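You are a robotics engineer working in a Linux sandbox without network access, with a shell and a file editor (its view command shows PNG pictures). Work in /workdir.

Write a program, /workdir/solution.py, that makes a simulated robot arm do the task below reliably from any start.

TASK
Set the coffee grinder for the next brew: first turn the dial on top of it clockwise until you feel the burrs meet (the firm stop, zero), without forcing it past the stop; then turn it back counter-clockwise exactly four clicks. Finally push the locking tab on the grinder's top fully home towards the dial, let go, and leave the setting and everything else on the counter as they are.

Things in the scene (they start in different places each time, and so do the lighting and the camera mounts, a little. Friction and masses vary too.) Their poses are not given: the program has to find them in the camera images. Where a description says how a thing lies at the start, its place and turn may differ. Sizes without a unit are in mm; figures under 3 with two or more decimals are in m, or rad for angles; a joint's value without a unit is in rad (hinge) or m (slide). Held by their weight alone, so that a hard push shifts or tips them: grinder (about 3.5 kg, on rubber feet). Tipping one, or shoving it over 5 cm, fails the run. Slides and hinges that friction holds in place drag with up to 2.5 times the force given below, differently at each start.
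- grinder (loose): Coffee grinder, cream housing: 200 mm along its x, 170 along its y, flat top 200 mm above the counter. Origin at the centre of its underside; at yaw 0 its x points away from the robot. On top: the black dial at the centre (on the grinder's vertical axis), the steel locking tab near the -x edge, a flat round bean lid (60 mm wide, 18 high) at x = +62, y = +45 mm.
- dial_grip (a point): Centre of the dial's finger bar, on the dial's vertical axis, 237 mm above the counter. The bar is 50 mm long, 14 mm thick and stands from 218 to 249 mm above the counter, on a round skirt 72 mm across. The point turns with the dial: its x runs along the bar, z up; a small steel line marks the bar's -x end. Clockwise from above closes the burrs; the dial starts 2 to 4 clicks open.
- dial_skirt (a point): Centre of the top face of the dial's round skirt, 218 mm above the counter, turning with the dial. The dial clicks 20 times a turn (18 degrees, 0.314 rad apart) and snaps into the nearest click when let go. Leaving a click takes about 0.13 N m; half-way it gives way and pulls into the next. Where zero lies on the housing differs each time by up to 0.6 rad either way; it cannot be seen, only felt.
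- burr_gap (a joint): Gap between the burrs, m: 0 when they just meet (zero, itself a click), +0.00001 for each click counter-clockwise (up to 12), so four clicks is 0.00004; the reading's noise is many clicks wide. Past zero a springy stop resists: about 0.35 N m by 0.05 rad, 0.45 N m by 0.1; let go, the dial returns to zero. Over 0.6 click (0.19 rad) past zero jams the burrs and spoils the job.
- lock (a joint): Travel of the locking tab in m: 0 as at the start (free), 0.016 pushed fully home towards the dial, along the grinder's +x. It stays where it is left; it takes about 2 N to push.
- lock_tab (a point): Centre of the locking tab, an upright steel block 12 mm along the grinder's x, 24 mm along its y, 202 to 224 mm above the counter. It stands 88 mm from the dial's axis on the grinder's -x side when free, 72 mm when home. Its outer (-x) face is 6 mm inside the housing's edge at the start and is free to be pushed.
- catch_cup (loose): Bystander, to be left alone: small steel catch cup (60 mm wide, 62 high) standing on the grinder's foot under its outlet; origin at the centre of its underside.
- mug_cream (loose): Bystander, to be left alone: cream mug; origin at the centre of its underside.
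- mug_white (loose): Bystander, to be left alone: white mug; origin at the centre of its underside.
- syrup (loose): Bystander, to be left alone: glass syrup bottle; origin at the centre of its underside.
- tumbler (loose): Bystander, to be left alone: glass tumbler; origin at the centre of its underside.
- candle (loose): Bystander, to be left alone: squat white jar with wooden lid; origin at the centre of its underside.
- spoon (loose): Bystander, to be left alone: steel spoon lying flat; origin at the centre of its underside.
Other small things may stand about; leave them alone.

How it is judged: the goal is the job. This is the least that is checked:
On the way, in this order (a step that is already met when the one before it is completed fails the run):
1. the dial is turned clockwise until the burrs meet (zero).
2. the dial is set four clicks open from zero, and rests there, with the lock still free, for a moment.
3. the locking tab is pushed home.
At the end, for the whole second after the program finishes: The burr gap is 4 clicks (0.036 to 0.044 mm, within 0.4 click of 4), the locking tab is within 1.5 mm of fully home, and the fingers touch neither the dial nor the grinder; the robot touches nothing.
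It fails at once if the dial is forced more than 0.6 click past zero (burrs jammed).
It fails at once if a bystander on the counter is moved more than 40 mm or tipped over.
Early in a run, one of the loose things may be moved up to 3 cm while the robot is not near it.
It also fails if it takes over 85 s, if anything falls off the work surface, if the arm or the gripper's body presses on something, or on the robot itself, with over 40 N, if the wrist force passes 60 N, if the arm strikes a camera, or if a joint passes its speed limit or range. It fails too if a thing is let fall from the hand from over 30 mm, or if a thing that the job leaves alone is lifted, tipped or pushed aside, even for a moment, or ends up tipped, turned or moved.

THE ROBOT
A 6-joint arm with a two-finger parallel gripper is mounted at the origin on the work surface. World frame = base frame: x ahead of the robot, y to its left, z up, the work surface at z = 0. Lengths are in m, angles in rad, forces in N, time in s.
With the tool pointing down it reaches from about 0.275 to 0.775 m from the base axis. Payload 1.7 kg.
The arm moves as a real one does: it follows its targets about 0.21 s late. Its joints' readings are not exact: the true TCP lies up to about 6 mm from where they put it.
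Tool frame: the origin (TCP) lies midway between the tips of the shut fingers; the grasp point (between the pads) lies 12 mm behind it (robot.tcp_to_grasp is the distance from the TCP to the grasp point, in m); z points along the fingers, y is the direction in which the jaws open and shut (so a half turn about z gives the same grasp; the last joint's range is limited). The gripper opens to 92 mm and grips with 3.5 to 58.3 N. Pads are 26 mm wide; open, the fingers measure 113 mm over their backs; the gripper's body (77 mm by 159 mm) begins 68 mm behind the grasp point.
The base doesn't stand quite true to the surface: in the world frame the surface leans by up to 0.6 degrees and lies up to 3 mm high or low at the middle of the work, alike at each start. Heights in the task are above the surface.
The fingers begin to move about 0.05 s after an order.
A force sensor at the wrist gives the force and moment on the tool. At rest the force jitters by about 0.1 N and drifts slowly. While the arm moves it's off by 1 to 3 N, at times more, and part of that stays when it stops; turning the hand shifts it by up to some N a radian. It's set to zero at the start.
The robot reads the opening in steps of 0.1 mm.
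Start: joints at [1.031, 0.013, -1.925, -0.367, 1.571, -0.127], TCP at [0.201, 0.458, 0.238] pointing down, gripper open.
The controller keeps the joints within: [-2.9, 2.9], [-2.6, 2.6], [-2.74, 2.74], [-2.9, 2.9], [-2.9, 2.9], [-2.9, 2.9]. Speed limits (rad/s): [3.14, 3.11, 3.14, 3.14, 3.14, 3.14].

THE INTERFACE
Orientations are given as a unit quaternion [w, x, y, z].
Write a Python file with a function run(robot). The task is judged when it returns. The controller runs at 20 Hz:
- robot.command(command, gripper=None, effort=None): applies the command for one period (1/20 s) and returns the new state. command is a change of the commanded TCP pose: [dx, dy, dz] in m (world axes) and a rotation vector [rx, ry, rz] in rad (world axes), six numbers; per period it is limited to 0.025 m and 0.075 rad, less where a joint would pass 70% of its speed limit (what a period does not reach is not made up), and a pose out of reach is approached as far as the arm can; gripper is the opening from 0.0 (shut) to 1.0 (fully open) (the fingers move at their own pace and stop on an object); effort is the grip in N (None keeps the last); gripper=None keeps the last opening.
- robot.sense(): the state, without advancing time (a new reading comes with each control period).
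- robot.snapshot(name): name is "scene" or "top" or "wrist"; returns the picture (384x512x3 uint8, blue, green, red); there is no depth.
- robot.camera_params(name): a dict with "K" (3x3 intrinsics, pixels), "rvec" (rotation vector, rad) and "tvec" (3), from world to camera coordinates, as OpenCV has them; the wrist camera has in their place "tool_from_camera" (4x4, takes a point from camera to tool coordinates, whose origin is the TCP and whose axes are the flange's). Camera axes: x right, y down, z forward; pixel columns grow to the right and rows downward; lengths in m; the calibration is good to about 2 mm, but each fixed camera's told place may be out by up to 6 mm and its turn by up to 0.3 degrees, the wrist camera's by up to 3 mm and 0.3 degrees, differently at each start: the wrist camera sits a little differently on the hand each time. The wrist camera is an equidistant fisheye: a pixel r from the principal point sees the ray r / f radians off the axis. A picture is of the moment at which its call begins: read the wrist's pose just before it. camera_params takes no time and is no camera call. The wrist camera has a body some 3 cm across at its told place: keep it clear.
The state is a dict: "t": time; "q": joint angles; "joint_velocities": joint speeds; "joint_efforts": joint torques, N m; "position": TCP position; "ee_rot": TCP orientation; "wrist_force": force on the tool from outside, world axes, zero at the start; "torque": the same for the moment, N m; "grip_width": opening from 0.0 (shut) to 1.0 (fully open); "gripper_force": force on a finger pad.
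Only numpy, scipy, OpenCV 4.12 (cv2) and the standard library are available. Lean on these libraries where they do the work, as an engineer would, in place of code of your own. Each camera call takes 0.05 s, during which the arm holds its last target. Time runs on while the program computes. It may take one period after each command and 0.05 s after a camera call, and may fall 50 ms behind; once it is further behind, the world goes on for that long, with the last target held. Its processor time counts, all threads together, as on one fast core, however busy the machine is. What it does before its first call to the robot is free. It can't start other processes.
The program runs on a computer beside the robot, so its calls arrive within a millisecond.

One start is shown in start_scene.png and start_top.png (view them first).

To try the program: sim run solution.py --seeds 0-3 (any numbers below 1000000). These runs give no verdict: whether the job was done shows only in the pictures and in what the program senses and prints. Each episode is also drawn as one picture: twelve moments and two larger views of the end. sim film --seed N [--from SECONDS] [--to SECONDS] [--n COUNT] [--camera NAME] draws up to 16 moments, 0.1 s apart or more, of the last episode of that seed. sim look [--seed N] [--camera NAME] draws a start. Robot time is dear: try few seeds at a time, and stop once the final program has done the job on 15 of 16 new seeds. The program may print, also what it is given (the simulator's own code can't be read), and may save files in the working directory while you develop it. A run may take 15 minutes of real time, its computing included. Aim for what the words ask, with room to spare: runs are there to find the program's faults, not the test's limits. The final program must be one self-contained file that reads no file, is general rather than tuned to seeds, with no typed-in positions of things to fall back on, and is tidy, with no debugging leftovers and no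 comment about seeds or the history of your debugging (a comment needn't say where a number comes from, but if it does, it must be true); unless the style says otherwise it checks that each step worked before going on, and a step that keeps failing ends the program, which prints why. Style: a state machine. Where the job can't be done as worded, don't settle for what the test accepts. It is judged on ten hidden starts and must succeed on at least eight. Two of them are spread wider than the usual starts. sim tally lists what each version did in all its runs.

View /workdir/start_scene.png

View /workdir/start_top.png

```bash
cd /workdir; ls -la; sim --help; sim run --help; sim look --help; sim film --help; nproc; python3 -c "import cv2,scipy,numpy;print(cv2.__version__,scipy.__version__,numpy.__version__)"
```

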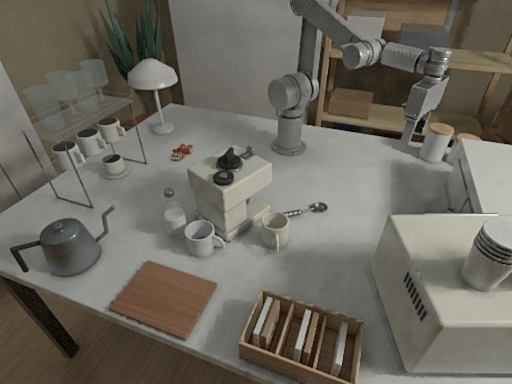

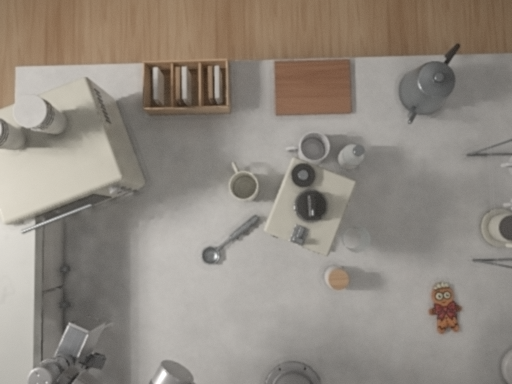

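```text
total 504
drwxr-xr-x  3 agent agent   4096 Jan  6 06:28 .
drwxr-xr-x 23 root  root    4096 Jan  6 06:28 ..
drwxr-xr-x  2 agent agent   4096 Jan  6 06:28 pics
-rw-r--r--  1 agent agent 273519 Jan  1  1970 start_scene.png
-rw-r--r--  1 agent agent 226073 Jan  1  1970 start_top.png
usage: sim [-h] {run,look,film,tally} ...

positional arguments:
  {run,look,film,tally}

options:
  -h, --help            show this help message and exit
usage: sim run [-h] [--seeds SEEDS] [--film] program

positional arguments:
  program

options:
  -h, --help     show this help message and exit
  --seeds SEEDS
  --film
usage: sim look [-h] [--seed SEED] [--camera CAMERA]

options:
  -h, --help       show this help message and exit
  --seed SEED
  --camera CAMERA
usage: sim film [-h] [--seed SEED] [--from START] [--to STOP] [--n N]
                [--camera CAMERA]

options:
  -h, --help       show this help message and exit
  --seed SEED
  --from START
  --to STOP
  --n N
  --camera CAMERA
4
4.12.0 1.16.1 2.3.5
```

```bash
cd /workdir; mkdir -p d; cat > probe0.py <<'E'
import numpy as np, cv2, pickle, time, os
def run(robot):
    s=robot.sense(); print(s)
    out={'s':s}
    for n in ['scene','top','wrist']:
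        out[n]=robot.snapshot(n); out[n+'_p']=robot.camera_params(n); print(n,out[n+'_p'])
    print(robot.tcp_to_grasp, [a for a in dir(robot) if not a.startswith('_')])
    k=len(os.listdir('d'))
    pickle.dump(out,open(f'd/p0_{time.time():.3f}.pkl','wb'))
E
sim run probe0.py --seeds 0-7; ls d pics
```

```text
seed 0: ran (1.45 s)
  peaks (forces smoothed over 0.04 s; joint_speed as a share of its limit): {'wrist_N': 0.03, 'joint_speed': 0.0}
  printed:
    {'t': 0.0, 'q': array([ 1.03119216,  0.01329309, -1.92599844, -0.36720029,  1.57079946,
           -0.12681052]), 'joint_velocities': array([ 0.00141004, -0.00077247, -0.0026914 , -0.00071921, -0.00277435,
           -0.00038702]), 'joint_efforts': array([ 1.60730840e-01, -1.71405440e+01,  1.55015181e+01, -3.23807153e+00,
           -1.07074977e-02,  2.73744279e-02]), 'position': array([0.20044349, 0.45777586, 0.23796049]), 'ee_rot': array([ 2.81484995e-04,  8.37009348e-01,  5.47188205e-01, -5.83064168e-04]), 'wrist_force': array([0., 0., 0.]), 'torque': array([-9.05127934e-05, -1.27354392e-03,  7.70379962e-04]), 'gripper_force': 0.0, 'grip_width': 1.0005220796171417}
    scene {'K': array([[306.27946366,   0.        , 259.24208934],
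           [  0.        , 306.27946366, 190.88730087],
           [  0.        ,   0.        ,   1.        ]]), 'rvec': array([ 1.4139975 ,  2.07499647, -0.93052744]), 'tvec': array([ 0.14600275, -0.2410427 ,  1.39019039])}
    top {'K': array([[451.75680242,   0.        , 263.38262946],
           [  0.        , 451.75680242, 188.62060711],
           [  0.        ,   0.        ,   1.        ]]), 'rvec': array([ 2.16931768, -2.18447148,  0.11375882]), 'tvec': array([0.04448382, 0.56783973, 1.24083648])}
    wrist {'K': array([[335.10987127,   0.        , 251.13392414],
           [  0.        , 335.10987127, 186.41075596],
           [  0.        ,   0.        ,   1.        ]]), 'tool_from_camera': array([[ 7.69727023e-06, -9.55479064e-01, -2.95058907e-01,
             8.21185065e-02],
           [ 9.99999978e-01,  6.86183420e-05, -1.96117174e-04,
            -1.40979189e-02],
           [ 2.07632307e-04, -2.95058899e-01,  9.55479044e-01,
            -1.61160693e-01],
           [ 0.00000000e+00,  0.00000000e+00,  0.00000000e+00,
             1.00000000e+00]])}
    0.0115 ['MotionError', 'camera_params', 'command', 'sense', 'snapshot', 'tcp_to_grasp']
seed 1: ran (1.45 s)
  peaks (forces smoothed over 0.04 s; joint_speed as a share of its limit): {'wrist_N': 0.03, 'joint_speed': 0.0}
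  printed:
    {'t': 0.0, 'q': array([ 1.03119702,  0.01329754, -1.92600522, -0.36720513,  1.57080084,
           -0.12679766]), 'joint_velocities': array([-0.00057564,  0.00062729, -0.00226789,  0.00035636,  0.00275115,
            0.00211845]), 'joint_efforts': array([  0.1755199 , -17.22997336,  15.53527187,  -3.22794355,
             0.06465424,   0.06360357]), 'position': array([0.20044034, 0.45777588, 0.23795592]), 'ee_rot': array([ 2.82269877e-04,  8.37011535e-01,  5.47184857e-01, -5.86238276e-04]), 'wrist_force': array([0., 0., 0.]), 'torque': array([0.0147611 , 0.00984016, 0.00556214]), 'gripper_force': 0.0, 'grip_width': 1.0005220796171417}
    scene {'K': array([[306.27946366,   0.        , 259.24208934],
           [  0.        , 306.27946366, 190.88730087],
           [  0.        ,   0.        ,   1.        ]]), 'rvec': array([ 1.44337681,  2.02040088, -0.93056575]), 'tvec': array([ 0.11429698, -0.24282165,  1.37072851])}
    top {'K': array([[451.75680242,   0.        , 263.38262946],
           [  0.        , 451.75680242, 188.62060711],
           [  0.        ,   0.        ,   1.        ]]), 'rvec': array([ 2.14814101, -2.19132691,  0.11940107]), 'tvec': array([0.06671236, 0.56350858, 1.25782511])}
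    wrist {'K': array([[335.10987127,   0.        , 251.13392414],
           [  0.        , 335.10987127, 186.41075596],
           [  0.        ,   0.        ,   1.        ]]), 'tool_from_camera': array([[ 7.69727023e-06, -9.55479064e-01, -2.95058907e-01,
             8.21186336e-02],
           [ 9.99999978e-01,  6.86183420e-05, -1.96117174e-04,
            -1.40998488e-02],
           [ 2.07632307e-04, -2.95058899e-01,  9.55479044e-01,
            -1.61159255e-01],
           [ 0.00000000e+00,  0.00000000e+00,  0.00000000e+00,
             1.00000000e+00]])}
    0.0115 ['MotionError', 'camera_params', 'command', 'sense', 'snapshot', 'tcp_to_grasp']
seed 2: ran (1.45 s)
  peaks (forces smoothed over 0.04 s; joint_speed as a share of its limit): {'wrist_N': 0.03, 'joint_speed': 0.0}
  printed:
    {'t': 0.0, 'q': array([ 1.03120357,  0.01329771, -1.92600209, -0.36720075,  1.57079555,
           -0.12679376]), 'joint_velocities': array([-0.00093371, -0.00116549,  0.00201014,  0.00151189,  0.00135981,
           -0.00249841]), 'joint_efforts': array([ 1.60975836e-01, -1.72900887e+01,  1.54988530e+01, -3.23943108e+00,
           -4.51928836e-03, -4.90305250e-02]), 'position': array([0.20043839, 0.45777664, 0.2379565 ]), 'ee_rot': array([ 2.84963131e-04,  8.37010810e-01,  5.47185964e-01, -5.85722322e-04]), 'wrist_force': array([0., 0., 0.]), 'torque': array([-0.0002266 ,  0.00214447,  0.00161713]), 'gripper_force': 0.0, 'grip_width': 1.0005220796171417}
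    scene {'K': array([[306.27946366,   0.        , 259.24208934],
           [  0.        , 306.27946366, 190.88730087],
           [  0.        ,   0.        ,   1.        ]]), 'rvec': array([ 1.42226245,  2.06901504, -0.96770627]), 'tvec': array([ 0.16992313, -0.24717709,  1.39662658])}
    top {'K': array([[451.75680242,   0.        , 263.38262946],
           [  0.        , 451.75680242, 188.62060711],
           [  0.        ,   0.        ,   1.        ]]), 'rvec': array([ 2.20256121, -2.16750218,  0.14472977]), 'tvec': array([0.03050933, 0.5715674 , 1.26597016])}
    wrist {'K': array([[335.10987127,   0.        , 251.13392414],
           [  0.        , 335.10987127, 186.41075596],
           [  0.        ,   0.        ,   1.        ]]), 'tool_from_camera': array([[ 7.69727023e-06, -9.55479064e-01, -2.95058907e-01,
             8.21190396e-02],
           [ 9.99999978e-01,  6.86183420e-05, -1.96117174e-04,
            -1.40975573e-02],
           [ 2.07632307e-04, -2.95058899e-01,  9.55479044e-01,
            -1.61159751e-01],
           [ 0.00000000e+00,  0.00000000e+00,  0.00000000e+00,
             1.00000000e+00]])}
    0.0115 ['MotionError', 'camera_params', 'command', 'sense', 'snapshot', 'tcp_to_grasp']
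seed 3: ran (1.45 s)
  peaks (forces smoothed over 0.04 s; joint_speed as a share of its limit): {'wrist_N': 0.03, 'joint_speed': 0.0}
  printed:
    {'t': 0.0, 'q': array([ 1.03119885,  0.01329684, -1.92600694, -0.3672013 ,  1.57080738,
           -0.12680022]), 'joint_velocities': array([-0.0014066 ,  0.00155581,  0.00049838,  0.00208348, -0.00094735,
           -0.00182409]), 'joint_efforts': array([ 1.03896101e-01, -1.73910886e+01,  1.54834888e+01, -3.16291926e+00,
            2.76627740e-02, -9.68498607e-03]), 'position': array([0.20043751, 0.45777577, 0.23795465]), 'ee_rot': array([ 2.80387394e-04,  8.37010334e-01,  5.47186691e-01, -5.89850842e-04]), 'wrist_force': array([0., 0., 0.]), 'torque': array([-0.01162059,  0.0018201 ,  0.00885867]), 'gripper_force': 0.0, 'grip_width': 1.0005220796171417}
    scene {'K': array([[306.27946366,   0.        , 259.24208934],
           [  0.        , 306.27946366, 190.88730087],
           [  0.        ,   0.        ,   1.        ]]), 'rvec': array([ 1.42925149,  2.0605671 , -0.94700027]), 'tvec': array([ 0.15956246, -0.25031975,  1.3940058 ])}
    top {'K': array([[451.75680242,   0.        , 263.38262946],
           [  0.        , 451.75680242, 188.62060711],
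           [  0.        ,   0.        ,   1.        ]]), 'rvec': array([ 2.20992858, -2.15888674,  0.07378232]), 'tvec': array([0.05501626, 0.54671717, 1.28083259])}
    wrist {'K': array([[335.10987127,   0.        , 251.13392414],
           [  0.        , 335.10987127, 186.41075596],
           [  0.        ,   0.        ,   1.        ]]), 'tool_from_camera': array([[ 7.69727023e-06, -9.55479064e-01, -2.95058907e-01,
             8.21191706e-02],
           [ 9.99999978e-01,  6.86183420e-05, -1.96117174e-04,
            -1.40975103e-02],
           [ 2.07632307e-04, -2.95058899e-01,  9.55479044e-01,
            -1.61159495e-01],
           [ 0.00000000e+00,  0.00000000e+00,  0.00000000e+00,
             1.00000000e+00]])}
    0.0115 ['MotionError', 'camera_params', 'command', 'sense', 'snapshot', 'tcp_to_grasp']
seed 4: ran (1.45 s)
  peaks (forces smoothed over 0.04 s; joint_speed as a share of its limit): {'wrist_N': 0.03, 'joint_speed': 0.0}
  printed:
    {'t': 0.0, 'q': array([ 1.03119817,  0.01329775, -1.92600346, -0.3671974 ,  1.57080185,
           -0.12680055]), 'joint_velocities': array([-0.00033968,  0.00080107, -0.00063261, -0.00080586, -0.00170541,
            0.00029602]), 'joint_efforts': array([  0.1490823 , -17.34300329,  15.48318331,  -3.21238621,
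            -0.06550991,  -0.03722461]), 'position': array([0.20043903, 0.45777524, 0.23795514]), 'ee_rot': array([ 2.83163904e-04,  8.37010428e-01,  5.47186545e-01, -5.89240462e-04]), 'wrist_force': array([0., 0., 0.]), 'torque': array([ 0.0020614 , -0.00385551,  0.01804189]), 'gripper_force': 0.0, 'grip_width': 1.0005220796171417}
    scene {'K': array([[306.27946366,   0.        , 259.24208934],
           [  0.        , 306.27946366, 190.88730087],
           [  0.        ,   0.        ,   1.        ]]), 'rvec': array([ 1.42875796,  2.02687011, -0.96466787]), 'tvec': array([ 0.11693677, -0.21824929,  1.40673304])}
    top {'K': array([[451.75680242,   0.        , 263.38262946],
           [  0.        , 451.75680242, 188.62060711],
           [  0.        ,   0.        ,   1.        ]]), 'rvec': array([ 2.17434051, -2.14913057,  0.1077865 ]), 'tvec': array([0.05531271, 0.57079501, 1.25848969])}
    wrist {'K': array([[335.10987127,   0.        , 251.13392414],
           [  0.        , 335.10987127, 186.41075596],
           [  0.        ,   0.        ,   1.        ]]), 'tool_from_camera': array([[ 7.69727023e-06, -9.55479064e-01, -2.95058907e-01,
             8.21182915e-02],
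           [ 9.99999978e-01,  6.86183420e-05, -1.96117174e-04,
            -1.41015915e-02],
           [ 2.07632307e-04, -2.95058899e-01,  9.55479044e-01,
            -1.61158956e-01],
           [ 0.00000000e+00,  0.00000000e+00,  0.00000000e+00,
             1.00000000e+00]])}
    0.0115 ['MotionError', 'camera_params', 'command', 'sense', 'snapshot', 'tcp_to_grasp']
seed 5: ran (1.45 s)
  peaks (forces smoothed over 0.04 s; joint_speed as a share of its limit): {'wrist_N': 0.03, 'joint_speed': 0.0}
  printed:
    {'t': 0.0, 'q': array([ 1.03119922,  0.01329259, -1.92600473, -0.36720871,  1.57080278,
           -0.12680666]), 'joint_velocities': array([ 0.0007544 ,  0.00315158, -0.00121577, -0.002087  ,  0.00050489,
           -0.00043216]), 'joint_efforts': array([  0.15582809, -17.46799659,  15.41487489,  -3.18095301,
            -0.083814  ,   0.03184562]), 'position': array([0.20043951, 0.45777746, 0.23795932]), 'ee_rot': array([ 2.79425745e-04,  8.37008474e-01,  5.47189543e-01, -5.82605664e-04]), 'wrist_force': array([0., 0., 0.]), 'torque': array([-0.01736335, -0.00610688, -0.00148134]), 'gripper_force': 0.0, 'grip_width': 1.0005220796171417}
    scene {'K': array([[306.27946366,   0.        , 259.24208934],
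           [  0.        , 306.27946366, 190.88730087],
           [  0.        ,   0.        ,   1.        ]]), 'rvec': array([ 1.39059547,  2.07575405, -0.93731031]), 'tvec': array([ 0.16671174, -0.23409701,  1.3843711 ])}
    top {'K': array([[451.75680242,   0.        , 263.38262946],
           [  0.        , 451.75680242, 188.62060711],
           [  0.        ,   0.        ,   1.        ]]), 'rvec': array([ 2.17005006, -2.20334549,  0.12624257]), 'tvec': array([0.05084695, 0.55490089, 1.2572068 ])}
    wrist {'K': array([[335.10987127,   0.        , 251.13392414],
           [  0.        , 335.10987127, 186.41075596],
           [  0.        ,   0.        ,   1.        ]]), 'tool_from_camera': array([[ 7.69727023e-06, -9.55479064e-01, -2.95058907e-01,
             8.21190963e-02],
           [ 9.99999978e-01,  6.86183420e-05, -1.96117174e-04,
            -1.40961137e-02],
           [ 2.07632307e-04, -2.95058899e-01,  9.55479044e-01,
            -1.61160502e-01],
           [ 0.00000000e+00,  0.00000000e+00,  0.00000000e+00,
             1.00000000e+00]])}
    0.0115 ['MotionError', 'camera_params', 'command', 'sense', 'snapshot', 'tcp_to_grasp']
seed 6: ran (1.45 s)
  peaks (forces smoothed over 0.04 s; joint_speed as a share of its limit): {'wrist_N': 0.03, 'joint_speed': 0.0}
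  printed:
    {'t': 0.0, 'q': array([ 1.03119172,  0.0132918 , -1.9260049 , -0.36720338,  1.57079393,
           -0.1267946 ]), 'joint_velocities': array([-0.00157815,  0.00259679,  0.00039568, -0.00103258, -0.00130001,
            0.00051024]), 'joint_efforts': array([  0.12787558, -17.35020136,  15.49434071,  -3.14847579,
             0.06074903,   0.03059061]), 'position': array([0.20044401, 0.45777388, 0.23795857]), 'ee_rot': array([ 2.84431857e-04,  8.37013822e-01,  5.47181361e-01, -5.82789324e-04]), 'wrist_force': array([0., 0., 0.]), 'torque': array([ 0.00214761, -0.01161983,  0.0080123 ]), 'gripper_force': 0.0, 'grip_width': 1.0005220796171417}
    scene {'K': array([[306.27946366,   0.        , 259.24208934],
           [  0.        , 306.27946366, 190.88730087],
           [  0.        ,   0.        ,   1.        ]]), 'rvec': array([ 1.43925607,  2.05196197, -0.92832995]), 'tvec': array([ 0.12735984, -0.24567724,  1.38742663])}
    top {'K': array([[451.75680242,   0.        , 263.38262946],
           [  0.        , 451.75680242, 188.62060711],
           [  0.        ,   0.        ,   1.        ]]), 'rvec': array([ 2.19963952, -2.17110024,  0.09612873]), 'tvec': array([0.03075377, 0.56897194, 1.26291917])}
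    wrist {'K': array([[335.10987127,   0.        , 251.13392414],
           [  0.        , 335.10987127, 186.41075596],
           [  0.        ,   0.        ,   1.        ]]), 'tool_from_camera': array([[ 7.69727023e-06, -9.55479064e-01, -2.95058907e-01,
             8.21188780e-02],
           [ 9.99999978e-01,  6.86183420e-05, -1.96117174e-04,
            -1.40993309e-02],
           [ 2.07632307e-04, -2.95058899e-01,  9.55479044e-01,
            -1.61159035e-01],
           [ 0.00000000e+00,  0.00000000e+00,  0.00000000e+00,
             1.00000000e+00]])}
    0.0115 ['MotionError', 'camera_params', 'command', 'sense', 'snapshot', 'tcp_to_grasp']
seed 7: ran (1.45 s)
  peaks (forces smoothed over 0.04 s; joint_speed as a share of its limit): {'wrist_N': 0.03, 'joint_speed': 0.0}
  printed:
    {'t': 0.0, 'q': array([ 1.03119351,  0.01329791, -1.92600594, -0.36721058,  1.57080189,
           -0.12680508]), 'joint_velocities': array([-0.00117089,  0.00022958,  0.00033586,  0.00073446,  0.00200089,
           -0.00204682]), 'joint_efforts': array([  0.14731145, -17.27331052,  15.43906379,  -3.08343669,
            -0.05677557,  -0.0947476 ]), 'position': array([0.20044224, 0.45777613, 0.23795646]), 'ee_rot': array([ 2.80841459e-04,  8.37010466e-01,  5.47186494e-01, -5.84511172e-04]), 'wrist_force': array([0., 0., 0.]), 'torque': array([ 0.01369309, -0.00477283, -0.01264289]), 'gripper_force': 0.0, 'grip_width': 1.0005220796171417}
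    scene {'K': array([[306.27946366,   0.        , 259.24208934],
           [  0.        , 306.27946366, 190.88730087],
           [  0.        ,   0.        ,   1.        ]]), 'rvec': array([ 1.44036852,  2.04395721, -0.96590623]), 'tvec': array([ 0.15645881, -0.23855325,  1.36049996])}
    top {'K': array([[451.75680242,   0.        , 263.38262946],
           [  0.        , 451.75680242, 188.62060711],
           [  0.        ,   0.        ,   1.        ]]), 'rvec': array([ 2.19367024, -2.12988617,  0.10756245]), 'tvec': array([0.04974188, 0.56507653, 1.23978197])}
    wrist {'K': array([[335.10987127,   0.        , 251.13392414],
           [  0.        , 335.10987127, 186.41075596],
           [  0.        ,   0.        ,   1.        ]]), 'tool_from_camera': array([[ 7.69727023e-06, -9.55479064e-01, -2.95058907e-01,
             8.21190805e-02],
           [ 9.99999978e-01,  6.86183420e-05, -1.96117174e-04,
            -1.41031737e-02],
           [ 2.07632307e-04, -2.95058899e-01,  9.55479044e-01,
            -1.61156309e-01],
           [ 0.00000000e+00,  0.00000000e+00,  0.00000000e+00,
             1.00000000e+00]])}
    0.0115 ['MotionError', 'camera_params', 'command', 'sense', 'snapshot', 'tcp_to_grasp']
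8 run
d:
p0_1799216946.657.pkl
p0_1799216946.687.pkl
p0_1799216946.715.pkl
p0_1799216946.815.pkl
p0_1799216952.797.pkl
p0_1799216953.456.pkl
p0_1799216954.712.pkl
p0_1799216954.756.pkl

pics:
```

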